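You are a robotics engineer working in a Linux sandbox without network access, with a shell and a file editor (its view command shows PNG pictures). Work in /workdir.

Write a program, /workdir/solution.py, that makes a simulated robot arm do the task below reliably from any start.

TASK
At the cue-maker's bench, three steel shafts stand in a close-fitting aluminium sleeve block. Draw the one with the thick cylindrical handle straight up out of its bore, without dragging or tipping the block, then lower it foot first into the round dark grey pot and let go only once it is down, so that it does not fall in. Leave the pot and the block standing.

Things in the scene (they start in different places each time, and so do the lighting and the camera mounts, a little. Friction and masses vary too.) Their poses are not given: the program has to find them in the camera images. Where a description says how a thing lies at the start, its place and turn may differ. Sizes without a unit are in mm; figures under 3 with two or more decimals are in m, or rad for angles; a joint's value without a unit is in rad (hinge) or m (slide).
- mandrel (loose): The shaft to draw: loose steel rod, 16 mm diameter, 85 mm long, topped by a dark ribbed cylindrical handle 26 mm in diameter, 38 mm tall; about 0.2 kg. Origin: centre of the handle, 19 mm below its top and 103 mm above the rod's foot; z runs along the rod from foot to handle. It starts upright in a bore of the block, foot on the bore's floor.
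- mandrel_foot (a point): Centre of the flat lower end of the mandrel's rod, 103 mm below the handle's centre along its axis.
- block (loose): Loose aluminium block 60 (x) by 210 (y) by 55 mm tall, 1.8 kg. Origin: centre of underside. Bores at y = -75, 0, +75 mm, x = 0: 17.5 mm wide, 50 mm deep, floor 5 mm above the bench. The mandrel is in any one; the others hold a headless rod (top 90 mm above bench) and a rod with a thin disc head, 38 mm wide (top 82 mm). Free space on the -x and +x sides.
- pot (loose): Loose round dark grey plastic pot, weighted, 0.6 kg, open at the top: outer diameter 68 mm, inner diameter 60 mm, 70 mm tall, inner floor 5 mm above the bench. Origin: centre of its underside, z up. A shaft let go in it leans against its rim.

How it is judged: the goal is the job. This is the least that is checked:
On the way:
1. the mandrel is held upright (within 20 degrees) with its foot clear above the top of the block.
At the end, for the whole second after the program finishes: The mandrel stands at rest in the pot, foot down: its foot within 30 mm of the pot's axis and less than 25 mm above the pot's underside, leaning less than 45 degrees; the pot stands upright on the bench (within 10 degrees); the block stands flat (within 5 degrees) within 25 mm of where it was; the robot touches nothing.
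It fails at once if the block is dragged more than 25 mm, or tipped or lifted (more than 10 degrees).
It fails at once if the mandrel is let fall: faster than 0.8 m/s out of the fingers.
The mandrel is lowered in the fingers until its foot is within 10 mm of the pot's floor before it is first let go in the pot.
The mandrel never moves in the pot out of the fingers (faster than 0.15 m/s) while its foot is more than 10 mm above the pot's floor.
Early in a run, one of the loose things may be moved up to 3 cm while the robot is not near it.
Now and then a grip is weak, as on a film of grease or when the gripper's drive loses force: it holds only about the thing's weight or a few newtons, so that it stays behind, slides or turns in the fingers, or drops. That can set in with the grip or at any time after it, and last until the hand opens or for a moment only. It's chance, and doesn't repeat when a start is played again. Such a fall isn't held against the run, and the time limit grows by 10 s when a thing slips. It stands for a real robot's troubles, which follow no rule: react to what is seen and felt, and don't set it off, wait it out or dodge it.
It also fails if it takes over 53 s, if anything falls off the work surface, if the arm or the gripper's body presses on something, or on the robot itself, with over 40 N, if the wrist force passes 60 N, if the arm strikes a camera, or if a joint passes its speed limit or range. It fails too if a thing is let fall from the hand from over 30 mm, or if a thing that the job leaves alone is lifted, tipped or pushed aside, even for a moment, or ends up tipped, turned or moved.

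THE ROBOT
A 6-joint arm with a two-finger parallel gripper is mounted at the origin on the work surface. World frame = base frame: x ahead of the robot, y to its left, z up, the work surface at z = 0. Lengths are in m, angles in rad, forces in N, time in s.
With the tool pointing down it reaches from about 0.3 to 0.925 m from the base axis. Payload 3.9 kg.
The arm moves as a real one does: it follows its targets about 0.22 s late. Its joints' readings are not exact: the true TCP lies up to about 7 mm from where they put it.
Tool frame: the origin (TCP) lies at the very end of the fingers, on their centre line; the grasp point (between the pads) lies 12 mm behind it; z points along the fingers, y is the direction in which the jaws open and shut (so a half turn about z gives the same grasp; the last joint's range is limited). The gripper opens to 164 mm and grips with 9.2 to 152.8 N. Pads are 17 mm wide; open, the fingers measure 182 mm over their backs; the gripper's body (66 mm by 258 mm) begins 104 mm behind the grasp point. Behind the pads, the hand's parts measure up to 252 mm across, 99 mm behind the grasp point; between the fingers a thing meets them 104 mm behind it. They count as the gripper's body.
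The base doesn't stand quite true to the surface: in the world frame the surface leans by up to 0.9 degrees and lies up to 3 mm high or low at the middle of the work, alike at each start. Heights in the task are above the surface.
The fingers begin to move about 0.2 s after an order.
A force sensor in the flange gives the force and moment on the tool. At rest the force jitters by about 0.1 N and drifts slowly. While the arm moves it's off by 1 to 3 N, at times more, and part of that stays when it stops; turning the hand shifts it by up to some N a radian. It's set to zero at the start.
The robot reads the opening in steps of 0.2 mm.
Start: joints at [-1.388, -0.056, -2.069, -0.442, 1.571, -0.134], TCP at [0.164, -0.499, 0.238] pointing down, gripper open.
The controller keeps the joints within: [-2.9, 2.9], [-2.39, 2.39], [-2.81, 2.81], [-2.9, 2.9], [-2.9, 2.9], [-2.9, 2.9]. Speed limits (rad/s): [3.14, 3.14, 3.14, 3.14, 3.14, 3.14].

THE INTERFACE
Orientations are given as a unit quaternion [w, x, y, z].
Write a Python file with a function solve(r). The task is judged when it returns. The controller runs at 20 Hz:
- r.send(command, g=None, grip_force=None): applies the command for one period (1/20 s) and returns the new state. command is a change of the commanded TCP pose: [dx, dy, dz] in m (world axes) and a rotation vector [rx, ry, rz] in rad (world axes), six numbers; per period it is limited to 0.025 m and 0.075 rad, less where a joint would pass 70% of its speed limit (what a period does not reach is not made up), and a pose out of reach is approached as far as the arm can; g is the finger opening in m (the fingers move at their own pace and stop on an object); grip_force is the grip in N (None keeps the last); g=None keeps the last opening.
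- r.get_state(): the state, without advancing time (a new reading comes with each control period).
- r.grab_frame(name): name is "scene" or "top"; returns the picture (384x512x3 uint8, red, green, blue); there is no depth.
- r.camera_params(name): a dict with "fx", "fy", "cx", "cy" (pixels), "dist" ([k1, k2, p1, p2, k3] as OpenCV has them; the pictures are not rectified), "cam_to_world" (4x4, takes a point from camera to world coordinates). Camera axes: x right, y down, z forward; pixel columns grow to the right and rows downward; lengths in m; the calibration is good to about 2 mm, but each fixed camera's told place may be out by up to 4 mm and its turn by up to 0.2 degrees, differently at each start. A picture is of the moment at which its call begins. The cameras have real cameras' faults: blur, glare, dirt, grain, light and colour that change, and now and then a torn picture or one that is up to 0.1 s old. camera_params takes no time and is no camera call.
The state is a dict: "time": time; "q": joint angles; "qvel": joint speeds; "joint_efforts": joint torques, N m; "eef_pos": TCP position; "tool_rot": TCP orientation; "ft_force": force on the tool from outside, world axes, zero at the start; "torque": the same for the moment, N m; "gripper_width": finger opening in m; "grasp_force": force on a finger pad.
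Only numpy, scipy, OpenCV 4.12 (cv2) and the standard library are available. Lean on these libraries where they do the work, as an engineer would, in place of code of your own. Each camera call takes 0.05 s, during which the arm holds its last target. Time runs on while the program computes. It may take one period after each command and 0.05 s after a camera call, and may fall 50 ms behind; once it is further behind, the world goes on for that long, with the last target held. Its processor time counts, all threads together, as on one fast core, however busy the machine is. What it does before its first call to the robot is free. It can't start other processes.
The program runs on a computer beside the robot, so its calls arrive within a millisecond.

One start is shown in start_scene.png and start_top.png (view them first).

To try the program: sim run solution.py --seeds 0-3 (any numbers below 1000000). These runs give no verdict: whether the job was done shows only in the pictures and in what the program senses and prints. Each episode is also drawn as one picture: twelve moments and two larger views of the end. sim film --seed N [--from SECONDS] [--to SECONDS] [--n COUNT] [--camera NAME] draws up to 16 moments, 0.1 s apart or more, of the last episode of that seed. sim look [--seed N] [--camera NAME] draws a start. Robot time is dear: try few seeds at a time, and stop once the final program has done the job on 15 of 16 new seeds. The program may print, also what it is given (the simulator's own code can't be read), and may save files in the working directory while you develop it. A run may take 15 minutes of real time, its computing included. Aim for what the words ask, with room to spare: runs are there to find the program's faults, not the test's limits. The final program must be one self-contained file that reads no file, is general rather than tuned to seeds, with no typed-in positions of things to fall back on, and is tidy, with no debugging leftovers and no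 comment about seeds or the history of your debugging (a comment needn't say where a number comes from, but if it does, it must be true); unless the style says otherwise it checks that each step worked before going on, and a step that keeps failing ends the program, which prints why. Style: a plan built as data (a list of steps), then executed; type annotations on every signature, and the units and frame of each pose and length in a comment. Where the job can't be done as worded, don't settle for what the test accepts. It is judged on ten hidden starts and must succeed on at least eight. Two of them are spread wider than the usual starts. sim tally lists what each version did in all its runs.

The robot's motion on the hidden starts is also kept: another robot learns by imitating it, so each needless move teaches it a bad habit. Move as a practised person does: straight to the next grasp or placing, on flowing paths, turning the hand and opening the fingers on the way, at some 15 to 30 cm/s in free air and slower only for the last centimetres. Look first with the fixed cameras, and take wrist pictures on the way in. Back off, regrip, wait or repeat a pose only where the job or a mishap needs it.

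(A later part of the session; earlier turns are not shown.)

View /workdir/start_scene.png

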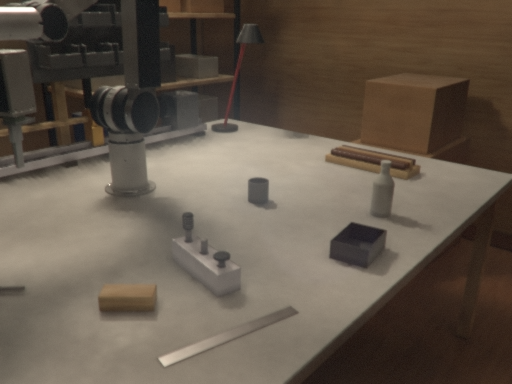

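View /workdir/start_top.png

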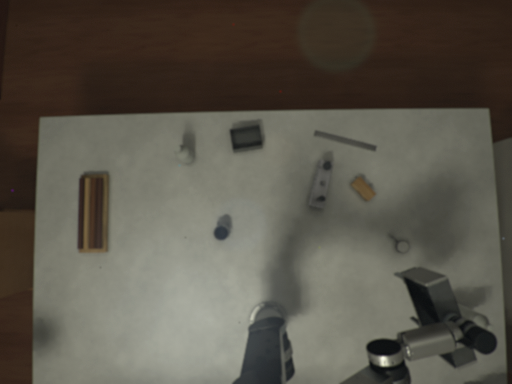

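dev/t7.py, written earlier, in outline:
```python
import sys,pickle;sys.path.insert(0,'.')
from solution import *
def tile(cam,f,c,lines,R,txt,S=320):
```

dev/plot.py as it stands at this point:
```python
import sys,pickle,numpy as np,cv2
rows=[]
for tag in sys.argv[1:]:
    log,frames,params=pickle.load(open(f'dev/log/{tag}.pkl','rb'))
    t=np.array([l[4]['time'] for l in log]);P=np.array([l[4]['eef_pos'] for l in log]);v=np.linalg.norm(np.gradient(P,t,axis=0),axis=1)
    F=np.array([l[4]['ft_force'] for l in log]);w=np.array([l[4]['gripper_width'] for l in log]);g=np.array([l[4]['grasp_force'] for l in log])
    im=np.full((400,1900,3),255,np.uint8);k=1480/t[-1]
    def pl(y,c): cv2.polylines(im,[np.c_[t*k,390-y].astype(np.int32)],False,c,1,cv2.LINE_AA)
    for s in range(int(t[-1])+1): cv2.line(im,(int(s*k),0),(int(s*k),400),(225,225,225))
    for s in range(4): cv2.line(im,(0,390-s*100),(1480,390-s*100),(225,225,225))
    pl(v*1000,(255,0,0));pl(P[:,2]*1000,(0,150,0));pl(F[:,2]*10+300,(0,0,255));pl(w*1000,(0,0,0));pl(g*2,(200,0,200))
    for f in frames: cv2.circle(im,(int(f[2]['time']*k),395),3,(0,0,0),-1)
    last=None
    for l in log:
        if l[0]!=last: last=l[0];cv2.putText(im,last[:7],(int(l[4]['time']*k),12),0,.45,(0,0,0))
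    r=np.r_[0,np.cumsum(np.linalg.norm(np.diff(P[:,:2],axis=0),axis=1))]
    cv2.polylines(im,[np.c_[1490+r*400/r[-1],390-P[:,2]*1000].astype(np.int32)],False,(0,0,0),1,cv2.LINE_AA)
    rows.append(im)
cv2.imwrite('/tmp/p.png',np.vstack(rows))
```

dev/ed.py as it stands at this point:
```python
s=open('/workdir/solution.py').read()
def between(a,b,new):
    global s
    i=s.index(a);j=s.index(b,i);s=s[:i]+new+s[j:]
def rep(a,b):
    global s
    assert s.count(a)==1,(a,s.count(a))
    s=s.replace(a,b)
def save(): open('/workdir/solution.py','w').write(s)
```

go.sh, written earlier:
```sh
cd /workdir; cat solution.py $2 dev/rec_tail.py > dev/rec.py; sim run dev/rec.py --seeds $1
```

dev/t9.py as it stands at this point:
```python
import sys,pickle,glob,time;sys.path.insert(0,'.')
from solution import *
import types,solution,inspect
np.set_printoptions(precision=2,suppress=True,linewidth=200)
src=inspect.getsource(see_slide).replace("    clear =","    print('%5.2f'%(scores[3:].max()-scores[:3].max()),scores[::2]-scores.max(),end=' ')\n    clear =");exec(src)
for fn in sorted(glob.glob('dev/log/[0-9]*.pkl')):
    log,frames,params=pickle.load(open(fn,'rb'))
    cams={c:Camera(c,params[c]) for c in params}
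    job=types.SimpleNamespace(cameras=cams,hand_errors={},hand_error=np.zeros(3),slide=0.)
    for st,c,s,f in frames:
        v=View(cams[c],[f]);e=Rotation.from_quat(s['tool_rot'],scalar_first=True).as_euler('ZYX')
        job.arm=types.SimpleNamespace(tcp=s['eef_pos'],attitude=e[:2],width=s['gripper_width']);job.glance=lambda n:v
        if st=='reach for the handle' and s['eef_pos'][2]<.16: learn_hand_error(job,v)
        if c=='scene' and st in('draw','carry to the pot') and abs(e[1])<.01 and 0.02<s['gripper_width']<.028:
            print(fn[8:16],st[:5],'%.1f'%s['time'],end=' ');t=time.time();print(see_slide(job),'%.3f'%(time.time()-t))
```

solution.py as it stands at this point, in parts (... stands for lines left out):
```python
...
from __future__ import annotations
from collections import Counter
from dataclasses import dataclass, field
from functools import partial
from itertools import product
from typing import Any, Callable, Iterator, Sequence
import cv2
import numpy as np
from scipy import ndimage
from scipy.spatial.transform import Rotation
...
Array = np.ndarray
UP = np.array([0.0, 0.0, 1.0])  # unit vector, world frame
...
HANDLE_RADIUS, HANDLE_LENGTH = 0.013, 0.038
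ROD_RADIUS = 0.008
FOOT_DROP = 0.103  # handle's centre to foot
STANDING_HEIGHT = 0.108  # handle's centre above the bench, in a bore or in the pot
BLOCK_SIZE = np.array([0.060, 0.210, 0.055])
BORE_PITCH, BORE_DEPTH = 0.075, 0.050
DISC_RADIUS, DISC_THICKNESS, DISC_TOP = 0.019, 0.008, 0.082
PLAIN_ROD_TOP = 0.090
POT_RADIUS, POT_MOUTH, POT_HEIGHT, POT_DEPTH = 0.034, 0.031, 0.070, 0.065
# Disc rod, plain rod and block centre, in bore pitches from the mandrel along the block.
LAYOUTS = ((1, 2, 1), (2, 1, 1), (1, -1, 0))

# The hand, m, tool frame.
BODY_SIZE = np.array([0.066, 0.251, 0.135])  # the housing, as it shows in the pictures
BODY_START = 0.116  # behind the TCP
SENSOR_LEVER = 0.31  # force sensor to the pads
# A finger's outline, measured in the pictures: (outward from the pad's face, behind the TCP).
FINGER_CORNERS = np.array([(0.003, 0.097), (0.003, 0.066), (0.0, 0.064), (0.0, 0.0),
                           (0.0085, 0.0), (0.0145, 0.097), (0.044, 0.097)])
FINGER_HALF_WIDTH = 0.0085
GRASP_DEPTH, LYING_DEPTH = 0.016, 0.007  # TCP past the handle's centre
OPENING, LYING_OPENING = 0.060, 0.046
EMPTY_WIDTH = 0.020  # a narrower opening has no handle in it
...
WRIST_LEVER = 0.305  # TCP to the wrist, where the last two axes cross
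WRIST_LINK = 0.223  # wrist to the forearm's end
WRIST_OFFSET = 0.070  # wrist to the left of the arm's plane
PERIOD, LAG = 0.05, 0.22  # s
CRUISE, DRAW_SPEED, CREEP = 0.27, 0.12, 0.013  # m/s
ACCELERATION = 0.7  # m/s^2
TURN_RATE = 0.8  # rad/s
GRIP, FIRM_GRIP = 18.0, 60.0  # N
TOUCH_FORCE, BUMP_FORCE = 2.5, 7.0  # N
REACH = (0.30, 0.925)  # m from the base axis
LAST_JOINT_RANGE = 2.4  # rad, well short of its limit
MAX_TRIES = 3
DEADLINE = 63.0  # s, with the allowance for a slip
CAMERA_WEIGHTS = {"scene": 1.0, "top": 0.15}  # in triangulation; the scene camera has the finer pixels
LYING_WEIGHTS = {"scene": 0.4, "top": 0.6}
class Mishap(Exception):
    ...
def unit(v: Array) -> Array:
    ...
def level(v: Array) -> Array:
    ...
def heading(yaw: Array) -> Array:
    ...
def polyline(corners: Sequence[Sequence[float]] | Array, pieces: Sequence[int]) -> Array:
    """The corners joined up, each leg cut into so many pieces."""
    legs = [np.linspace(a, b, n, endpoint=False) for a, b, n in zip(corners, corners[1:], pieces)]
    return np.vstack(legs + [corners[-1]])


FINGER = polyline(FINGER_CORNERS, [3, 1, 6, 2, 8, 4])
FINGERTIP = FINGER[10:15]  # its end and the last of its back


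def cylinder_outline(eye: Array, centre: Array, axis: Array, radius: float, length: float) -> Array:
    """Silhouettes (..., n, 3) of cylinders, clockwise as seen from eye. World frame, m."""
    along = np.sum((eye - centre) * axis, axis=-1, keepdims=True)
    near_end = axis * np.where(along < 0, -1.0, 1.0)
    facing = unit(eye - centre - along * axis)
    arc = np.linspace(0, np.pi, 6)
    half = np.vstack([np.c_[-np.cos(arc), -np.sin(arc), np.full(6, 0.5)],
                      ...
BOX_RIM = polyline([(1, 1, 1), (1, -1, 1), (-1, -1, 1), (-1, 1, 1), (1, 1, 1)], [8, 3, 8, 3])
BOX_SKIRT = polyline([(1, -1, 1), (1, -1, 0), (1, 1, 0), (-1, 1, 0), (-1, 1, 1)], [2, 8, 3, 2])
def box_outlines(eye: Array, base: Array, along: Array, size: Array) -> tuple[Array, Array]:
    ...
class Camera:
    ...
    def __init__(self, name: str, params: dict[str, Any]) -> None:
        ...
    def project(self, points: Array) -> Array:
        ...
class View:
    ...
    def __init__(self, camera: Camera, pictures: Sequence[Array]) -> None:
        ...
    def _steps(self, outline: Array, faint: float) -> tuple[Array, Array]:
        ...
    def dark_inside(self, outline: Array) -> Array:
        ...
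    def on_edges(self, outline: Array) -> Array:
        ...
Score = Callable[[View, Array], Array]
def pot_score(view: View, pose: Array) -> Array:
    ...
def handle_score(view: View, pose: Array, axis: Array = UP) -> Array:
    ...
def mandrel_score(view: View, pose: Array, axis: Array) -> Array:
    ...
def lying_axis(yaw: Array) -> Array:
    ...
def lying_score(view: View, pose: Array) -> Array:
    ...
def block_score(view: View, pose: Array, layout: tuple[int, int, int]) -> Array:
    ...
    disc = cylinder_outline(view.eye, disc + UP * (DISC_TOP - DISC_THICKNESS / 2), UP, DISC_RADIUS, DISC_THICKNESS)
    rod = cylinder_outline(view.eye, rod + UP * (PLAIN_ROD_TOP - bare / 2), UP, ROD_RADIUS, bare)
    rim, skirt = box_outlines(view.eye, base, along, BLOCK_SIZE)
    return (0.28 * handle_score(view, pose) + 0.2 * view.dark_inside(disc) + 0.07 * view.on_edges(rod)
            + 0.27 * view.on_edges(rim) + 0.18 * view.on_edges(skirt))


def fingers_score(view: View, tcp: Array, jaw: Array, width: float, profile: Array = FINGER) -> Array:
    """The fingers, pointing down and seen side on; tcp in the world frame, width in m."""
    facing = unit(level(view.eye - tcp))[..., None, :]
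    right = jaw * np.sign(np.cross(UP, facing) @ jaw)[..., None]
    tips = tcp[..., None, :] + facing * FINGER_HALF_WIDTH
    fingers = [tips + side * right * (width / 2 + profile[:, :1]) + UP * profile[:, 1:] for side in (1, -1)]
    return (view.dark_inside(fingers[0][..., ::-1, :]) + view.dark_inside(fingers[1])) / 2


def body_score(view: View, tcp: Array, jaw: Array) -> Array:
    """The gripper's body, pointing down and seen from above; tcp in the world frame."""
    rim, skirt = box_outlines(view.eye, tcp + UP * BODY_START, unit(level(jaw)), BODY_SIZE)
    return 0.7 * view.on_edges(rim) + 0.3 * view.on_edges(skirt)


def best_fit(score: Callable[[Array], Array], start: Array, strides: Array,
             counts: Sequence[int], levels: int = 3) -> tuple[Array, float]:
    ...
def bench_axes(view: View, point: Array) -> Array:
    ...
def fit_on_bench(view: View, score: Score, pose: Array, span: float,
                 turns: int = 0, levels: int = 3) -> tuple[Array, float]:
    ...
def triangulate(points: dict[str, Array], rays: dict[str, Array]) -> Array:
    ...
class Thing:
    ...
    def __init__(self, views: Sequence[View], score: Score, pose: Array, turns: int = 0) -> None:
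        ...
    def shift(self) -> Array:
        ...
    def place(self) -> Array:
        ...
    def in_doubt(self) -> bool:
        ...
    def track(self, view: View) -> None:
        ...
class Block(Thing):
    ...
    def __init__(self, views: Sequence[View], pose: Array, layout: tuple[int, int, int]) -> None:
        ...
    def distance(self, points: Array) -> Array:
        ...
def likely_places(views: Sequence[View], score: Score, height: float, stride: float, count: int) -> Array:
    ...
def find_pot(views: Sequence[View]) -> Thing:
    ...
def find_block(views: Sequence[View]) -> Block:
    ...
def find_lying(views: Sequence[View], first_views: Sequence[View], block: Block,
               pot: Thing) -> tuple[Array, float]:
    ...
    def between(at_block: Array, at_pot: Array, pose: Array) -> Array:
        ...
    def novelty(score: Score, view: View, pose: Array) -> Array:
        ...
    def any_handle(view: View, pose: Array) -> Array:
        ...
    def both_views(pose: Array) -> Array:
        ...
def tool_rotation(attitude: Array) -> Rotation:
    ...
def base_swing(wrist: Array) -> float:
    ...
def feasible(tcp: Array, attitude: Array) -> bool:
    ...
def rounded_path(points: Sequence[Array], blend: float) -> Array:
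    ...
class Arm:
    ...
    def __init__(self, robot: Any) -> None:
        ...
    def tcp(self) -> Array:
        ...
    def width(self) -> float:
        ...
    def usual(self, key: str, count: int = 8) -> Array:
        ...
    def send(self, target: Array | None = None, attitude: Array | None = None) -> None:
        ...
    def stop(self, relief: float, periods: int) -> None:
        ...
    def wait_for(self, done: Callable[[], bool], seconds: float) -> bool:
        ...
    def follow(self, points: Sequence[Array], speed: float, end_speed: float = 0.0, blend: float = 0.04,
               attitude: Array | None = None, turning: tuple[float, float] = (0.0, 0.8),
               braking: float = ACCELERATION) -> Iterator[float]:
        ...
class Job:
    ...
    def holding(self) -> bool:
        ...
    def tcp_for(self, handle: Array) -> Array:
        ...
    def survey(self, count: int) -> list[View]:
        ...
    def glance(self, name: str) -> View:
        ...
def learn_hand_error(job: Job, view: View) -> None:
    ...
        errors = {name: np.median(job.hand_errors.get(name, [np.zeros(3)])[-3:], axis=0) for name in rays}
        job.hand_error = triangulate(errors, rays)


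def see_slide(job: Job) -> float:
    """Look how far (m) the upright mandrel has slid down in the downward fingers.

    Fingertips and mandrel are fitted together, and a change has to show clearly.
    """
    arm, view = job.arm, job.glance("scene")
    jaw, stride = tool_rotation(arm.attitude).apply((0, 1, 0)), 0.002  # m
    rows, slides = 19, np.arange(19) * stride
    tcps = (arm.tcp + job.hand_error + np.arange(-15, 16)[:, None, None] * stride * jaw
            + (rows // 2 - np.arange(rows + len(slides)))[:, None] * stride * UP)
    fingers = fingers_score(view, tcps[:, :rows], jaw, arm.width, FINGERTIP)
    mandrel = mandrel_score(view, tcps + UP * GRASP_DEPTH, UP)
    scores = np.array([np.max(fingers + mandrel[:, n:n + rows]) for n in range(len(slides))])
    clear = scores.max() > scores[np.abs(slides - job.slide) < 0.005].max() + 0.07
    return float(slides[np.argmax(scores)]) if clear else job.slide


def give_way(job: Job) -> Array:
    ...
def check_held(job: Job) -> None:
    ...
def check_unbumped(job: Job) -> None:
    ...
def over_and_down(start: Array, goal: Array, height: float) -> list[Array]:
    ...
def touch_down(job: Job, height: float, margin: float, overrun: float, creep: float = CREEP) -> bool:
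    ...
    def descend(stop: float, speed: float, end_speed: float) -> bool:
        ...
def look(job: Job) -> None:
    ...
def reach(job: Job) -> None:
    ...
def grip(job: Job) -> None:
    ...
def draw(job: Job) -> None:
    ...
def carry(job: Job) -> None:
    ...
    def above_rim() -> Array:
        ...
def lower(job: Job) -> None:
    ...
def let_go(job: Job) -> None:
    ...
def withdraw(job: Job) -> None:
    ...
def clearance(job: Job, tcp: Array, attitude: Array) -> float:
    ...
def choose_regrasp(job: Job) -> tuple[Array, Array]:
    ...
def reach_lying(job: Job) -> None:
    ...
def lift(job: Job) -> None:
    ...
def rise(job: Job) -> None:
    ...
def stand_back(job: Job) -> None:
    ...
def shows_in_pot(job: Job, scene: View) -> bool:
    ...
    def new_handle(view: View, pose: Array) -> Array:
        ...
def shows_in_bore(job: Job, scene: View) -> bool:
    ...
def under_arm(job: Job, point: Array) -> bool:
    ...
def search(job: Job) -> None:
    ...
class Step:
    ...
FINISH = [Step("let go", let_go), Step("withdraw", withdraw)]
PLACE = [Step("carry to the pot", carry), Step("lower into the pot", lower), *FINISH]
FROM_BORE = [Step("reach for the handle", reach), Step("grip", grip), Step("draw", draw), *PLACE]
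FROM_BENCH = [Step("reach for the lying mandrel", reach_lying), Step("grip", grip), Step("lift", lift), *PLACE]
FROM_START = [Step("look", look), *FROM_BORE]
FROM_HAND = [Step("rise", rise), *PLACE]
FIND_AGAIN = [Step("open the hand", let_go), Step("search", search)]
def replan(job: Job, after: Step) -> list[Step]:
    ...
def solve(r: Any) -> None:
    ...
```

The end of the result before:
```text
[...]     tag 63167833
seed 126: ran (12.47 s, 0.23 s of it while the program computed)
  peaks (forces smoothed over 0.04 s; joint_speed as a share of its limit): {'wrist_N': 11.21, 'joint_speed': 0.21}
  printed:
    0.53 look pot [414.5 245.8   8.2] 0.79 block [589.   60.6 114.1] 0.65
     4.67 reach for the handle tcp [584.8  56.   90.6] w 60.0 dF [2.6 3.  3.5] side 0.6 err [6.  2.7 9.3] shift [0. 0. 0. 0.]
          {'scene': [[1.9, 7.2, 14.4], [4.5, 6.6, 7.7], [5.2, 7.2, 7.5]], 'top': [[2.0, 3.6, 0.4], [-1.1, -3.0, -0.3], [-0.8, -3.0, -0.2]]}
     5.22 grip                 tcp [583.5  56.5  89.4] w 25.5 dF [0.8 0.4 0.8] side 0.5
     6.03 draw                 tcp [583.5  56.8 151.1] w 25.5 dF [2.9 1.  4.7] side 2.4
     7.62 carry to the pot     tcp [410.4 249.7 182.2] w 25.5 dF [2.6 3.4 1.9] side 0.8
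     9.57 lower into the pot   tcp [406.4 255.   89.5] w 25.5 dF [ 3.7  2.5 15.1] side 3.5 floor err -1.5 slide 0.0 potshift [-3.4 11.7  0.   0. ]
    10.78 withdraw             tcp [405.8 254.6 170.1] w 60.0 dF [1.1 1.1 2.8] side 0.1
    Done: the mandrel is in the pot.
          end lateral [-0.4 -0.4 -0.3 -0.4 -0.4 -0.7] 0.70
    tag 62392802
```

```bash
cd /workdir; cat > dev/t11.py <<'E'
import sys,pickle;sys.path.insert(0,'.');sys.path.insert(0,'dev')
from t7 import *
T=[]
for tag in sys.argv[1:]:
    log,frames,params=pickle.load(open(f'dev/log/{tag}.pkl','rb'));cam=Camera('scene',params['scene'])
    for st,c,s,f in [f for f in frames if f[0] in('reach for the handle','draw') and f[1]=='scene' and f[2]['eef_pos'][2]<.17][:5]:
        v=View(cam,[f]);jaw=Rotation.from_quat(s['tool_rot'],scalar_first=True).as_matrix()[:,1];p=s['eef_pos'];w=s['gripper_width']
        ray=unit(p-v.eye);a=unit(np.cross(ray,UP));stp=np.array([a,np.cross(a,ray)])*.002
        q,sc=best_fit(lambda t:fingers_score(v,t,jaw,w),p,stp,(9,9));print(tag,st[:5],'%.2f'%s['time'],p*1e3,(q-p)*1e3,sc)
        T.append(tile(cam,f,p+UP*.02,[q+sd*jaw*(w/2+FINGER[:,:1])+UP*FINGER[:,1:]-unit(level(ray))*.0085 for sd in(1,-1)],45,'%s %.2f'%(st[:5],s['time']),380))
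    T+=[T[0]*0]*(-len(T)%5)
cv2.imwrite('/tmp/z.png',np.vstack([np.hstack(T[i:i+5]) for i in range(0,len(T),5)])[...,::-1])
E
python3 dev/t11.py 55110883 48788422 62392802; python3 dev/t9.py | grep "55110883\|48788422\|62392802\|51192096\|70075473\|63167833"; python3 dev/plot.py 55110883
```

View /tmp/z.png

```text
55110883 reach 3.42 [581.   -61.62 162.17] [2.83 3.2  1.89] 0.8443624377250671
55110883 reach 3.73 [587.61 -55.66 132.76] [2.78 3.27 2.08] 0.8329148292541504
55110883 reach 4.03 [587.28 -57.97 105.99] [2.51 2.9  1.65] 0.7339119911193848
55110883 draw 5.17 [586.34 -58.87 105.93] [0.93 3.42 5.16] 0.6134832501411438
55110883 draw 5.22 [586.57 -58.93 111.34] [1.41 2.84 3.31] 0.6260958909988403
48788422 reach 3.49 [ 632.3  -117.26  161.11] [-0.55  5.61 12.24] 0.5226873159408569
48788422 reach 3.79 [ 640.78 -112.94  126.4 ] [-2.77  7.4  18.05] 0.5416274070739746
48788422 reach 4.09 [ 640.17 -112.74   92.34] [-1.19  6.48 12.98] 0.2714611291885376
48788422 draw 5.24 [ 638.78 -112.64   90.22] [ 6.7  10.83  9.53] 0.2527065873146057
62392802 reach 3.83 [583.41  52.82 166.89] [ 1.99  7.07 13.95] 0.7591831684112549
62392802 reach 4.12 [588.    58.15 130.57] [4.56 6.59 7.54] 0.6387736201286316
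62392802 reach 4.42 [586.36  56.16 100.37] [5.26 7.12 7.07] 0.54807448387146
62392802 draw 5.62 [582.69  56.84 105.12] [3.97 5.87 6.46] 0.4843652844429016
48788422 draw 5.2 -0.02 [ 0.   -0.04 -0.06 -0.02 -0.02 -0.04 -0.1  -0.13 -0.13 -0.13] 0.0 0.005
48788422 carry 7.0 -0.05 [ 0.   -0.04 -0.06 -0.06 -0.08 -0.1  -0.1  -0.17 -0.22 -0.22] 0.0 0.005
51192096 draw 4.5  0.29 [-0.3  -0.29 -0.27 -0.22 -0.07 -0.   -0.01 -0.06 -0.1  -0.15] 0.022 0.003
51192096 draw 4.5  0.39 [-0.4  -0.39 -0.33 -0.31 -0.3  -0.14 -0.03  0.   -0.04 -0.12] 0.028 0.003
51192096 carry 9.9 -0.01 [-0.01 -0.   -0.04 -0.12 -0.18 -0.18 -0.2  -0.23 -0.24 -0.28] 0.0 0.003
55110883 draw 5.2  0.21 [-0.24 -0.21 -0.19 -0.17 -0.07  0.   -0.06 -0.24 -0.29 -0.24] 0.02 0.003
55110883 draw 5.2  0.22 [-0.26 -0.22 -0.2  -0.1  -0.02  0.   -0.03 -0.19 -0.28 -0.28] 0.02 0.003
55110883 carry 8.4 -0.03 [-0.01 -0.01 -0.06 -0.14 -0.14 -0.13 -0.15 -0.19 -0.18 -0.16] 0.0 0.003
62392802 draw 5.6 -0.04 [ 0.   -0.02 -0.07 -0.14 -0.18 -0.2  -0.23 -0.28 -0.31 -0.31] 0.0 0.005
62392802 carry 6.9 -0.05 [ 0.   -0.02 -0.09 -0.15 -0.16 -0.17 -0.22 -0.25 -0.22 -0.23] 0.0 0.005
63167833 draw 4.2 -0.05 [ 0.   -0.03 -0.1  -0.17 -0.17 -0.17 -0.19 -0.22 -0.21 -0.23] 0.0 0.005
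63167833 carry 6.8 -0.05 [ 0.   -0.02 -0.09 -0.14 -0.11 -0.16 -0.25 -0.25 -0.27 -0.29] 0.0 0.005
70075473 draw 4.1 -0.05 [ 0.   -0.02 -0.09 -0.17 -0.18 -0.19 -0.26 -0.34 -0.42 -0.5 ] 0.0 0.005
70075473 carry 6.2 -0.01 [-0.02  0.   -0.03 -0.09 -0.15 -0.18 -0.21 -0.3  -0.31 -0.34] 0.0 0.005
```

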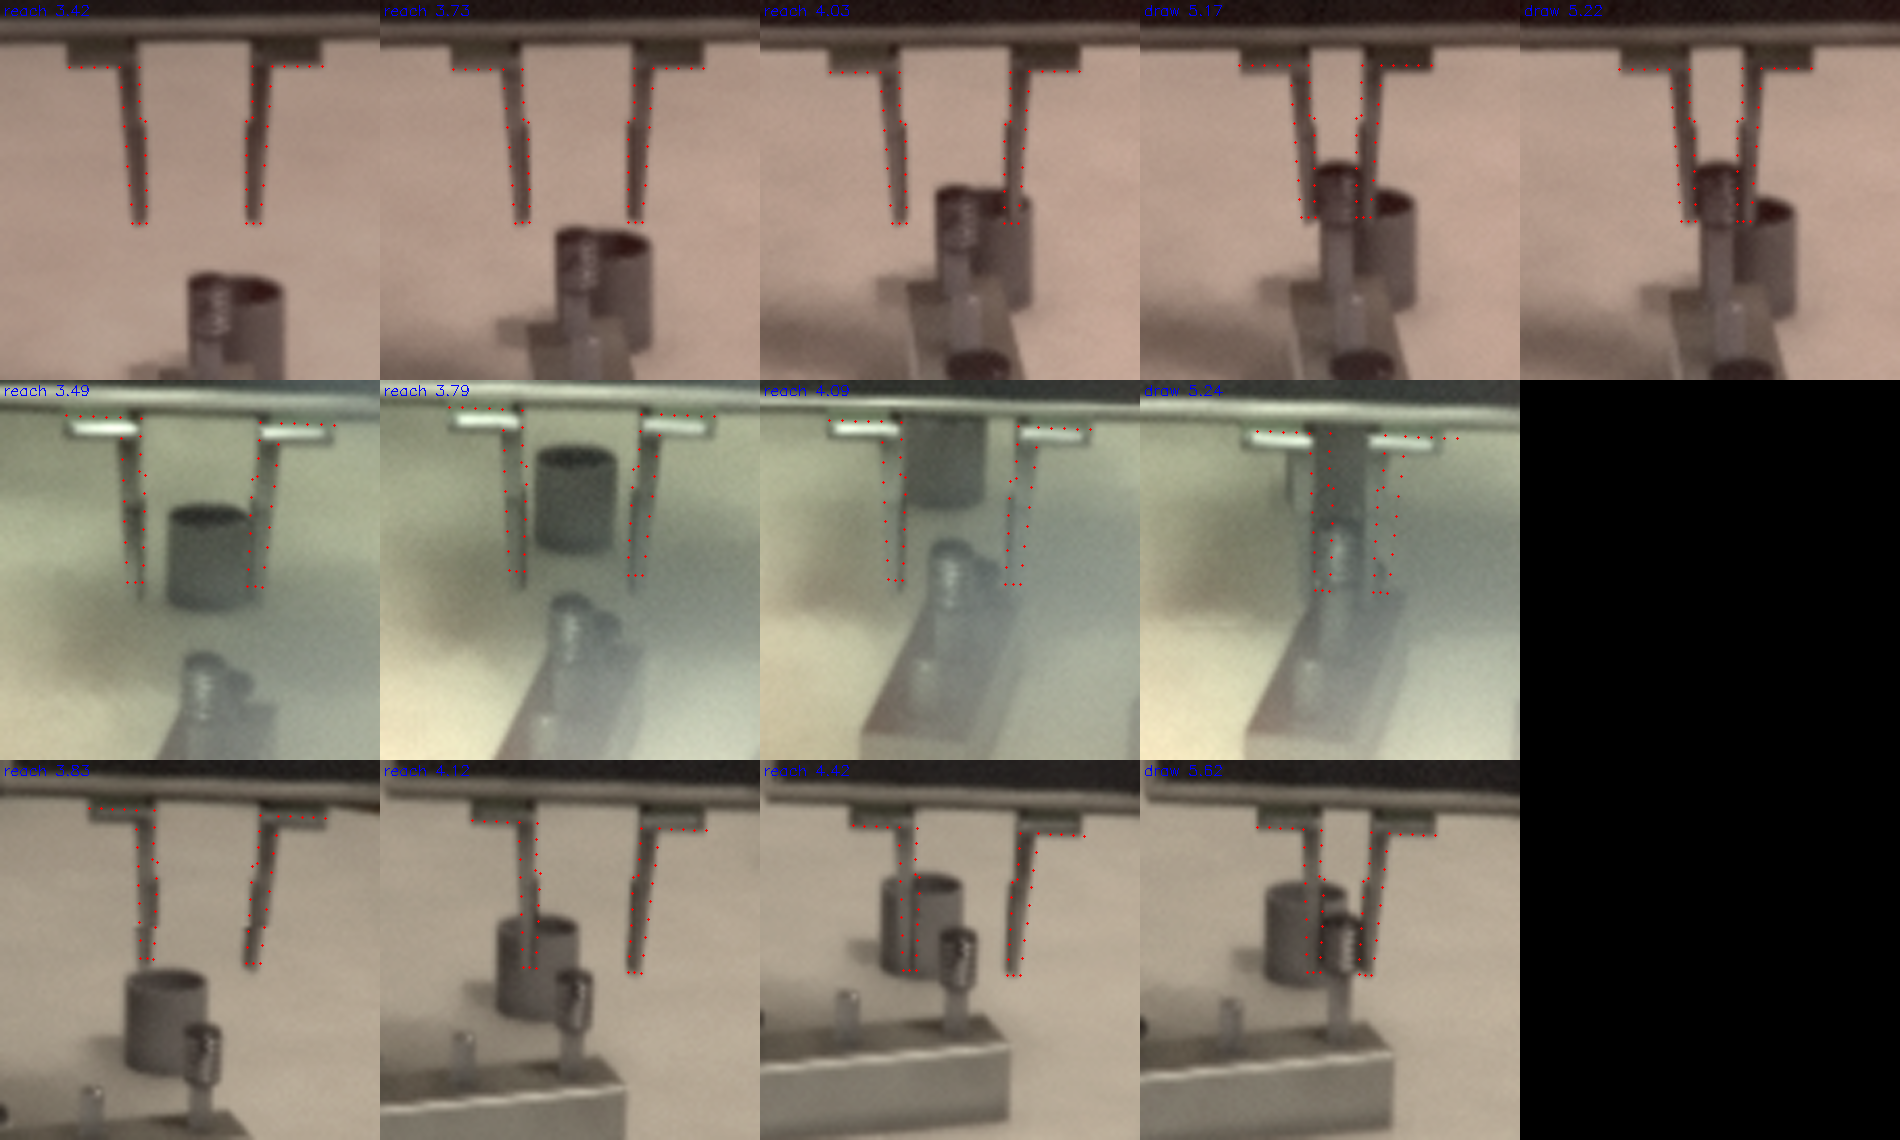

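```bash
cd /workdir; python3 - <<'E'
import sys;sys.path.insert(0,'dev')
from ed import *
rep("BODY_START = 0.116  # behind the TCP\n","BODY_START = 0.116  # behind the TCP\nPANEL_HALF_WIDTH, PANEL_START, PANEL_END = 0.120, 0.133, 0.251  # the black panel on the body's face\n")
rep('''FINGERTIP = FINGER[10:15]  # its end and the last of its back
''','''FINGERTIP = FINGER[10:15]  # its end and the last of its back
PANEL = polyline([(side * PANEL_HALF_WIDTH, back) for side, back in (
    (-1, PANEL_END), (1, PANEL_END), (1, PANEL_START), (-1, PANEL_START), (-1, PANEL_END))], [10, 5, 10, 5])
''')
between("def fingers_score","def body_score",'''def front_score(view: View, tcp: Array, jaw: Array, width: float, finger: Array = FINGER) -> Array:
    """The fingers and the panel, pointing down and seen side on; tcp in the world frame, width in m."""
    facing = np.cross(jaw, UP)
    facing *= np.sign(facing @ (view.eye - tcp.reshape(-1, 3)[0]))
    right = np.cross(UP, facing)

    def fit(profile: Array, nearer: float) -> Array:
        """profile: (rightward, upward) from the TCP, nearer the camera by so much, m."""
        return view.dark_inside(tcp[..., None, :] + facing * nearer + profile @ np.array([right, UP]))

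    finger = finger + (width / 2, 0)
    fingers = fit(finger[::-1], FINGER_HALF_WIDTH) + fit(finger * (-1, 1), FINGER_HALF_WIDTH)
    return 0.3 * fingers + 0.4 * fit(PANEL, BODY_SIZE[0] / 2)


''')
import ed
ed.s=ed.s.replace("fingers_score","front_score")
rep("    fingers = front_score(","    hand = 2 * front_score(")
rep("np.max(fingers + mandrel","np.max(hand + mandrel")
rep("Fingertips and mandrel are fitted","Hand and mandrel are fitted")
save()
E
cat > dev/t12.py <<'E'
import sys,pickle,glob;sys.path.insert(0,'.')
from solution import *
np.set_printoptions(precision=1,suppress=True,linewidth=200)
D=[]
for fn in sorted(glob.glob('dev/log/[0-9]*.pkl')):
    log,frames,params=pickle.load(open(fn,'rb'));cam=Camera('scene',params['scene']);o=[]
    for st,c,s,f in [f for f in frames if f[0]=='reach for the handle' and f[1]=='scene' and f[2]['eef_pos'][2]<.175][:3]:
        v=View(cam,[f]);jaw=Rotation.from_quat(s['tool_rot'],scalar_first=True).as_matrix()[:,1];p=s['eef_pos'];w=s['gripper_width']
        fa=unit(level(v.eye-p));r=np.cross(UP,fa);stp=np.array([r,UP])*.002
        pan=lambda t:v.dark_inside(t[...,None,:]+fa*.033+PANEL@np.array([r,UP]))
        a,sa=best_fit(lambda t:(front_score(v,t,jaw,w)-.4*pan(t))/.6,p,stp,(9,9));b,sb=best_fit(pan,p,stp,(9,9));c,sc=best_fit(lambda t:front_score(v,t,jaw,w),p,stp,(9,9))
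        g=lambda x:np.array([(x-p)@r,x[2]-p[2]])*1e3
        o.append('F%s %.2f P%s %.2f B%s %.2f'%(g(a),sa,g(b),sb,g(c),sc));D.append(g(b)-g(a))
    print(fn[8:12],' | '.join(o))
print(np.median(D,0))
E
python3 dev/t12.py; python3 dev/t9.py
```

```text
4008 F[5.8 4.2] 0.83 P[5.3 3.3] 0.87 B[5.8 3.8] 0.85 | F[5.8 4. ] 0.86 P[5.6 3.8] 0.87 B[5.8 3.8] 0.86 | F[5.8 6.7] 0.83 P[5.6 6.7] 0.88 B[5.8 6.7] 0.85
4878 F[ 3.6 13.6] 0.52 P[1.8 1.3] 0.80 B[ 3.1 -0.4] 0.60 | F[ 2.7 16.7] 0.54 P[1.8 5.1] 0.68 B[2.9 4.7] 0.59 | F[3.6 1.6] 0.26 P[2. 2.] 0.76 B[3.3 1.8] 0.46
5032 F[0.2 7.8] 0.82 P[-0.7  2.9] 0.81 B[0.2 3.6] 0.80 | F[5.3 3.6] 0.65 P[1.6 0.7] 0.82 B[5.3 1.6] 0.70 | F[6.4 3.3] 0.52 P[1.6 0.4] 0.85 B[4.7 1.1] 0.63
5088 F[5.8 3.6] 0.86 P[6.4 1.6] 0.86 B[6.  2.4] 0.86 | F[7.8 1.8] 0.87 P[6.4 1.6] 0.88 B[7.8 1.8] 0.87 | F[7.8 2. ] 0.86 P[6.9 1.1] 0.88 B[7.8 1.3] 0.87
5108 F[3.6 2.2] 0.89 P[2.4 1.1] 0.90 B[3.3 1.6] 0.89 | F[3.3 2.9] 0.88 P[2.4 1.8] 0.92 B[3.3 2. ] 0.89 | F[3.6 2.9] 0.83 P[2.9 2.4] 0.89 B[3.6 2.4] 0.86
5115 F[1.6 1.1] 0.80 P[1.1 1.3] 0.90 B[1.6 1.1] 0.84 | F[0.9 4.9] 0.73 P[0.7 5.3] 0.90 B[0.9 5.3] 0.80 | F[0.7 2. ] 0.67 P[0.9 1.8] 0.90 B[0.7 2. ] 0.76
5119 F[ 6.9 -7.3] 0.48 P[ 4.  -3.8] 0.88 B[ 6.4 -5.8] 0.62 | F[ 6.7 -7.1] 0.59 P[ 5.1 -3.8] 0.87 B[ 6.2 -6.4] 0.68 | F[6.7 6. ] 0.59 P[ 4.2 -4. ] 0.88 B[ 6.4 -5.6] 0.69
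5402 F[5.6 2.4] 0.85 P[4.2 2.4] 0.85 B[5.3 2.4] 0.85 | F[5.6 3.1] 0.83 P[4.7 2.7] 0.84 B[5.6 2.9] 0.84 | F[5.6 2.7] 0.83 P[4.4 2.9] 0.84 B[5.6 2.7] 0.83
5511 F[4.2 2.9] 0.84 P[3.1 1.6] 0.89 B[4. 2.] 0.86 | F[4.2 2.2] 0.83 P[3.3 1.8] 0.89 B[4.2 2.2] 0.86 | F[3.8 2. ] 0.73 P[3.3 2.7] 0.90 B[3.8 2.4] 0.80
5527 F[3.3 0.2] 0.85 P[2.2 0.2] 0.90 B[3.1 0.2] 0.87 | F[ 3.1 -0.2] 0.84 P[2.7 0.2] 0.89 B[3.1 0.2] 0.86 | F[3.1 0. ] 0.83 P[2.7 0.2] 0.90 B[3.1 0.2] 0.86
5648 F[4.2 9.1] 0.87 P[2.7 8.7] 0.86 B[4.2 8.7] 0.87 | F[4.4 8.2] 0.86 P[4.  8.9] 0.86 B[4.2 8.7] 0.86 | F[4.2 8.2] 0.84 P[3.6 8.2] 0.87 B[4.  8.2] 0.85
5789 F[3.1 5.3] 0.88 P[1.1 4.7] 0.91 B[2.9 5.1] 0.89 | F[ 3.3 10.7] 0.89 P[1.6 8.9] 0.91 B[ 3.1 10. ] 0.89 | F[3.3 6.2] 0.86 P[1.1 5.1] 0.91 B[3.1 5.3] 0.88
6138 F[4.4 3.1] 0.80 P[3.6 1.6] 0.89 B[4.2 1.8] 0.83 | F[4.7 2.9] 0.78 P[3.1 1.8] 0.88 B[4.4 2.2] 0.82 | F[4.4 4. ] 0.76 P[3.1 1.8] 0.90 B[4.4 2.4] 0.81
6189 F[0.7 4.4] 0.85 P[0.2 2.4] 0.87 B[0.7 2.9] 0.86 | F[3.3 1.3] 0.86 P[1.8 0.9] 0.88 B[2.9 1.3] 0.87 | F[3.6 1.3] 0.84 P[2.4 1.1] 0.88 B[3.3 1.3] 0.85
6239 F[ 5.8 15.3] 0.76 P[5.8 5.8] 0.89 B[5.6 6.4] 0.81 | F[7.6 8.4] 0.64 P[5.8 6.2] 0.89 B[7.6 6.7] 0.73 | F[8.4 8.2] 0.54 P[5.6 6. ] 0.89 B[8.  6.7] 0.67
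6316 F[2.7 4. ] 0.73 P[2.  3.1] 0.79 B[2.4 3.1] 0.75 | F[2.4 3.3] 0.74 P[2.2 3.1] 0.79 B[2.4 3.1] 0.76 | F[2.7 2. ] 0.77 P[2.  3.1] 0.80 B[2.7 2.7] 0.78
6317 F[3.1 6.9] 0.83 P[1.8 5.6] 0.88 B[2.9 6. ] 0.85 | F[2.9 6.4] 0.83 P[1.6 5.8] 0.87 B[2.9 6.2] 0.84 | F[2.9 6.7] 0.80 P[2.4 5.8] 0.89 B[2.7 6. ] 0.83
7007 F[3.1 1.1] 0.67 P[1.6 0.9] 0.90 B[2.9 1.1] 0.76 | F[2.9 1.3] 0.69 P[2.  0.9] 0.91 B[2.9 1.3] 0.78 | F[3.1 1.1] 0.74 P[2.2 1.1] 0.91 B[3.1 1.1] 0.81
8368 F[ 5.8 -2.4] 0.78 P[ 5.8 -3.3] 0.91 B[ 5.8 -2.7] 0.83 | F[ 7.8 -1.1] 0.76 P[ 6.  -3.3] 0.90 B[ 7.6 -2.7] 0.81 | F[ 7.1 -3.6] 0.79 P[ 6.  -3.3] 0.91 B[ 7.1 -3.6] 0.84
[-0.9 -0.4]
40080152 draw 4.7 -0.01 [-0.04  0.   -0.03 -0.08 -0.22 -0.24 -0.27 -0.34 -0.36 -0.32] 0.0 0.006
40080152 carry 6.9 -0.04 [ 0.   -0.02 -0.1  -0.16 -0.18 -0.19 -0.21 -0.26 -0.29 -0.31] 0.0 0.006
48788422 draw 5.2 -0.01 [-0.01 -0.   -0.02 -0.02 -0.04 -0.04 -0.04 -0.02 -0.01 -0.04] 0.0 0.006
48788422 carry 7.0 -0.03 [-0.01 -0.01 -0.05 -0.08 -0.06 -0.05 -0.06 -0.11 -0.15 -0.1 ] 0.0 0.007
50321433 draw 5.5 -0.03 [ 0.   -0.02 -0.06 -0.11 -0.1  -0.11 -0.11 -0.14 -0.2  -0.2 ] 0.0 0.006
50321433 carry 6.8 -0.08 [ 0.   -0.06 -0.08 -0.09 -0.13 -0.14 -0.18 -0.2  -0.21 -0.18] 0.0 0.006
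50882413 draw 4.4  0.00 [-0.01 -0.   -0.   -0.03 -0.11 -0.18 -0.18 -0.19 -0.23 -0.29] 0.0 0.006
50882413 carry 5.9 -0.01 [-0.02  0.   -0.03 -0.09 -0.16 -0.14 -0.14 -0.2  -0.24 -0.27] 0.0 0.006
51085877 draw 4.9 -0.04 [ 0.   -0.02 -0.06 -0.17 -0.23 -0.24 -0.27 -0.28 -0.34 -0.36] 0.0 0.006
51156051 draw 4.3 -0.04 [-0.02 -0.01 -0.04 -0.16 -0.31 -0.3  -0.3  -0.34 -0.35 -0.34] 0.0 0.006
51156051 carry 7.0 -0.02 [-0.03 -0.   -0.05 -0.12 -0.21 -0.25 -0.28 -0.3  -0.31 -0.31] 0.0 0.006
51192096 draw 4.5  0.31 [-0.34 -0.31 -0.29 -0.28 -0.11 -0.01 -0.02 -0.11 -0.29 -0.28] 0.022 0.007
51192096 draw 4.5  0.40 [-0.46 -0.4  -0.33 -0.32 -0.3  -0.2  -0.04 -0.   -0.06 -0.22] 0.026000000000000002 0.006
51192096 carry 9.9 -0.01 [-0.03  0.   -0.05 -0.18 -0.24 -0.24 -0.23 -0.25 -0.28 -0.29] 0.0 0.006
54029293 draw 4.7 -0.04 [-0.02 -0.01 -0.08 -0.28 -0.26 -0.19 -0.19 -0.26 -0.31 -0.35] 0.0 0.006
54029293 carry 6.6 -0.05 [-0.   -0.02 -0.09 -0.2  -0.2  -0.17 -0.16 -0.18 -0.2  -0.2 ] 0.0 0.006
55110883 draw 5.2 -0.01 [-0.02 -0.01 -0.05 -0.17 -0.25 -0.25 -0.25 -0.3  -0.36 -0.38] 0.0 0.006
55110883 draw 5.2 -0.01 [-0.04  0.   -0.03 -0.14 -0.28 -0.26 -0.25 -0.26 -0.31 -0.36] 0.0 0.006
55110883 carry 8.4 -0.04 [-0.01 -0.01 -0.09 -0.22 -0.13 -0.1  -0.14 -0.16 -0.15 -0.14] 0.0 0.006
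55270178 draw 4.6 -0.04 [ 0.   -0.02 -0.07 -0.19 -0.23 -0.23 -0.27 -0.34 -0.4  -0.39] 0.0 0.006
55270178 carry 17.0  0.03 [-0.04 -0.04 -0.01 -0.01 -0.01 -0.05 -0.12 -0.18 -0.24 -0.25] 0.0 0.006
56480974 draw 4.7 -0.05 [-0.01 -0.02 -0.08 -0.16 -0.23 -0.23 -0.22 -0.22 -0.25 -0.3 ] 0.0 0.006
56480974 carry 7.0 -0.02 [-0.01 -0.01 -0.05 -0.1  -0.14 -0.15 -0.16 -0.19 -0.22 -0.24] 0.0 0.006
57899497 draw 4.9 -0.03 [-0.04  0.   -0.08 -0.14 -0.17 -0.2  -0.21 -0.23 -0.24 -0.24] 0.0 0.006
57899497 carry 6.4 -0.07 [-0.   -0.03 -0.09 -0.12 -0.19 -0.24 -0.24 -0.24 -0.27 -0.25] 0.0 0.006
61382999 draw 4.5 -0.11 [ 0.   -0.06 -0.18 -0.31 -0.3  -0.29 -0.29 -0.38 -0.42 -0.41] 0.0 0.007
61382999 carry 6.8 -0.09 [ 0.   -0.05 -0.16 -0.22 -0.2  -0.21 -0.23 -0.26 -0.3  -0.33] 0.0 0.007
61898440 draw 4.9 -0.05 [ 0.   -0.03 -0.09 -0.23 -0.29 -0.29 -0.32 -0.36 -0.36 -0.33] 0.0 0.007
61898440 carry 6.1  0.44 [-0.54 -0.44 -0.45 -0.38 -0.32 -0.29 -0.22 -0.16 -0.04  0.  ] 0.036000000000000004 0.006
62392802 draw 5.6 -0.10 [ 0.   -0.06 -0.18 -0.22 -0.21 -0.22 -0.28 -0.35 -0.37 -0.35] 0.0 0.006
62392802 carry 6.9 -0.12 [ 0.   -0.05 -0.19 -0.19 -0.18 -0.22 -0.25 -0.23 -0.22 -0.21] 0.0 0.006
63167833 draw 4.2 -0.11 [ 0.   -0.07 -0.18 -0.22 -0.18 -0.17 -0.2  -0.2  -0.2  -0.22] 0.0 0.006
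63167833 carry 6.8 -0.11 [ 0.   -0.06 -0.16 -0.23 -0.26 -0.26 -0.26 -0.3  -0.34 -0.35] 0.0 0.006
63176429 draw 4.8 -0.08 [ 0.   -0.04 -0.13 -0.23 -0.26 -0.27 -0.32 -0.42 -0.45 -0.46] 0.0 0.006
70075473 draw 4.1 -0.08 [ 0.   -0.04 -0.12 -0.31 -0.33 -0.33 -0.32 -0.37 -0.48 -0.55] 0.0 0.007
70075473 carry 6.2 -0.01 [-0.03  0.   -0.05 -0.2  -0.25 -0.28 -0.29 -0.29 -0.29 -0.32] 0.0 0.006
83687120 draw 4.5 -0.01 [-0.02  0.   -0.08 -0.22 -0.29 -0.28 -0.28 -0.29 -0.32 -0.39] 0.0 0.007
83687120 carry 6.1 -0.08 [ 0.   -0.04 -0.13 -0.29 -0.25 -0.23 -0.27 -0.33 -0.35 -0.35] 0.0 0.006
```

```bash
cd /workdir; cat > dev/hook_shove.py <<'E'

_H={'n':0,'skip':1}
_tr=Block.track
def _late(self,view):
    if _H['skip']: _H['skip']=0;return
    _tr(self,view)
Block.track=_late
_fb=find_block
def find_block(v):
    b=_fb(v);d=np.array([.022,.02,0,0]);b.origin=b.origin+d[:3];b.fits={k:(p+d,s) for k,(p,s) in b.fits.items()};return b
def HOOK(s,c,g,f):
    if s.step=='carry to the pot':
        _H['n']+=1
        if _H['n']==12: g=0.0272
    return c,g,f
E
cat > dev/hook_bore.py <<'E'

_H={'n':0,'m':0}
def HOOK(s,c,g,f):
    if s.step=='draw':
        _H['n']+=1
        if 12<=_H['n']<15: g=0.031
    if s.step=='carry to the pot' and np.linalg.norm(level(s.job.arm.target-s.job.pot.place))<.015 and _H['m']<4:
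        _H['m']+=1;g=.031
    return c,g,f
E
bash dev/go.sh 14 dev/hook_shove.py; bash dev/go.sh 15-16 dev/hook_bore.py | grep -v "{'scene"
```

```text
seed 14: stopped at 4.27 s: the force at the wrist passed 60 N (4.27 s, 0.17 s of it while the program computed)
  peaks (forces smoothed over 0.04 s; joint_speed as a share of its limit): {'wrist_N': 60.34, 'joint_speed': 0.18}
  printed:
    0.47 look pot [472.6 266.7   5.5] 0.82 block [701.8 -19.6 108.3] 0.68
seed 14 drawn, picture: /workdir/pics/film_30_14.png
1 run
seed 15: ran (45.65 s, 1.6 s of it while the program computed)
  peaks (forces smoothed over 0.04 s; joint_speed as a share of its limit): {'wrist_N': 58.91, 'joint_speed': 0.29}
  printed:
    0.51 look pot [405.6 184.9   0.6] 0.85 block [ 492.  -161.9  103.6] 0.67
     3.66 reach for the handle tcp [ 488.7 -165.4   95.2] w 60.0 dF [3.4 2.8 2.5] side 0.7 err [4.  3.3 0.9] shift [0. 0. 0. 0.]
     4.21 grip                 tcp [ 488.2 -165.7   87.4] w 25.5 dF [1.1 0.8 1.4] side 0.2
     5.01 draw                 tcp [ 487.9 -165.5  148.5] w 25.5 dF [1.8 1.3 4.9] side 1.9
     5.31 carry to the pot     tcp [ 486.6 -161.3  180.9] w 14.9 dF [0.7 1.3 0.9] side 0.4
    5.3 s: 'carry to the pot' failed: the mandrel slipped out of the fingers.
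     5.81 open the hand        tcp [ 481.8 -140.6  200.3] w 38.8 dF [1.4 2.3 1.5] side 0.4
     5.86 search               tcp [ 481.8 -140.6  200.3] w 38.8 dF [0 0 0] side 0.2 bore True pot False lying None
     7.16 reach for the handle tcp [ 488.9 -165.6   95.3] w 60.0 dF [1.7 2.1 3.4] side 0.7 err [3.5 3.4 0.5] shift [0. 0. 0. 0.]
     7.71 grip                 tcp [ 488.7 -165.8   87.9] w 25.5 dF [0.6 0.7 1.6] side 0.1
     8.51 draw                 tcp [ 488.3 -165.6  149. ] w 25.5 dF [2.1 1.2 5.7] side 0.8
    10.51 carry to the pot     tcp [423.2 190.8 182.7] w 30.0 dF [2.2 4.6 3.9] side 0.8
    10.76 lower into the pot   tcp [422.1 196.5 158.4] w 14.9 dF [0.7 0.7 0.6] side 0.2 floor err 66.3 slide 0.0 potshift [18.8 16.   0.   0. ]
    10.8 s: 'lower into the pot' failed: the mandrel slipped out of the fingers.
    11.26 open the hand        tcp [421.2 197.1 133.7] w 38.8 dF [0.8 0.3 1.8] side 0.1
          lying [440.3 220.8  13.6 -57. ] 0.52
          lying [440.3 220.8  13.6 -57. ] 0.52
    14.27 search               tcp [ 278.6 -187.8  238. ] w 60.0 dF [1.8 3.3 2.5] side 0.5 bore False pot False lying [440.3 220.8  13.6 -57. ]
    22.97 reach for the lying mandrel tcp [435.4 219.7  22.3] w 46.1 dF [28.  19.6 69.9] side 33.1
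    23.0 s: 'reach for the lying mandrel' failed: the fingers came down on something beside the mandrel.
    22.97 open the hand        tcp [435.4 219.7  22.3] w 46.1 dF [0 0 0] side 0.2
          lying [446.  226.3  13.6 -55. ] 0.49
          lying [451.6 210.2  13.6 -61. ] 0.49
          lying [446.  226.3  13.6 -55. ] 0.49
          lying [451.6 210.2  13.6 -61. ] 0.50
          lying [451.6 210.2  13.6 -61. ] 0.50
    27.27 search               tcp [ 290.6 -164.7  239.3] w 60.0 dF [ 3.8  2.9 12.1] side 5.3 bore False pot False lying [451.6 210.2  13.6 -61. ]
    31.93 reach for the lying mandrel tcp [446.8 209.4  40.7] w 46.1 dF [14.6 12.6 39.5] side 18.2
    31.9 s: 'reach for the lying mandrel' failed: the fingers came down on something beside the mandrel.
    31.93 open the hand        tcp [446.8 209.4  40.7] w 46.1 dF [0 0 0] side 0.2
          lying [448.8 224.7  13.6 -61. ] 0.48
          lying [448.8 225.8  13.6 -60. ] 0.49
    35.30 search               tcp [ 294.3 -173.   239.2] w 60.0 dF [3.3 3.6 7.3] side 3.9 bore False pot False lying [448.8 225.8  13.6 -60. ]
    43.95 reach for the lying mandrel tcp [444.  225.   21.1] w 45.9 dF [ 7.   6.8 20.5] side 7.0
    44.0 s: 'reach for the lying mandrel' failed: the fingers came down on something beside the mandrel.
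    Stopped: 'reach for the lying mandrel' failed 3 times.
          end lateral [ 18.8  24.9 -22.3  22.3  18.  -21.7] 0.28
    tag 42621919
seed 16: ran (16.3 s, 0.3 s of it while the program computed)
  peaks (forces smoothed over 0.04 s; joint_speed as a share of its limit): {'wrist_N': 4.63, 'joint_speed': 0.19}
  printed:
    0.47 look pot [616.8 235.    3.8] 0.70 block [ 619.  -255.   103.1] 0.68
     3.77 reach for the handle tcp [ 613.9 -261.1   96.5] w 60.0 dF [4.1 2.5 2.2] side 0.7 err [5.4 5.5 0. ] shift [0. 0. 0. 0.]
     4.33 grip                 tcp [ 613.8 -261.1   88. ] w 25.5 dF [0.4 0.4 0.9] side 0.1
     5.12 draw                 tcp [ 613.9 -261.2  150. ] w 25.5 dF [1.5 2.3 6.1] side 2.2
     5.42 carry to the pot     tcp [ 613.7 -256.7  182.2] w 14.9 dF [1.1 1.4 1.5] side 0.5
    5.4 s: 'carry to the pot' failed: the mandrel slipped out of the fingers.
     5.92 open the hand        tcp [ 613.4 -235.1  201.1] w 38.8 dF [0.5 2.  1.5] side 0.4
     5.97 search               tcp [ 613.4 -235.1  201.1] w 38.8 dF [0 0 0] side 0.2 bore True pot False lying None
     7.28 reach for the handle tcp [ 613.5 -260.9   94.6] w 60.0 dF [1.1 2.5 3.3] side 0.6 err [5.9 4.4 1. ] shift [0. 0. 0. 0.]
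     7.83 grip                 tcp [ 613.4 -260.    87. ] w 25.7 dF [1.9 2.8 1.4] side 1.5
     8.62 draw                 tcp [ 613.6 -260.1  149. ] w 25.7 dF [1.7 2.9 6.1] side 2.9
    10.97 carry to the pot     tcp [606.7 204.4 187.8] w 28.4 dF [1.8 4.8 4.2] side 0.8
    11.28 lower into the pot   tcp [606.1 211.1 155. ] w 14.9 dF [0.3 1.  1. ] side 0.2 floor err 60.2 slide 0.0 potshift [ -5.4 -18.6   0.    0. ]
    11.3 s: 'lower into the pot' failed: the mandrel slipped out of the fingers.
    11.78 open the hand        tcp [605.7 211.6 130.8] w 38.8 dF [0.9 0.7 1.4] side 0.1
          lying [646.2 288.9  16.8  83. ] 0.30
    14.55 search               tcp [ 389.1 -138.   239.5] w 60.0 dF [2.4 3.5 2.6] side 0.5 bore False pot True lying None
    14.55 let go               tcp [ 389.1 -138.   239.5] w 60.0 dF [0 0 0] side 0.2
    14.60 withdraw             tcp [ 389.1 -138.   239.5] w 60.0 dF [0 0 0] side 0.2
    Done: the mandrel is in the pot.
          end lateral [35.  35.  35.  35.1 35.  35.2] 0.52
    tag 37657210
seed 15 drawn, picture: /workdir/pics/film_32_15.png
seed 16 drawn, picture: /workdir/pics/film_32_16.png
2 run
```

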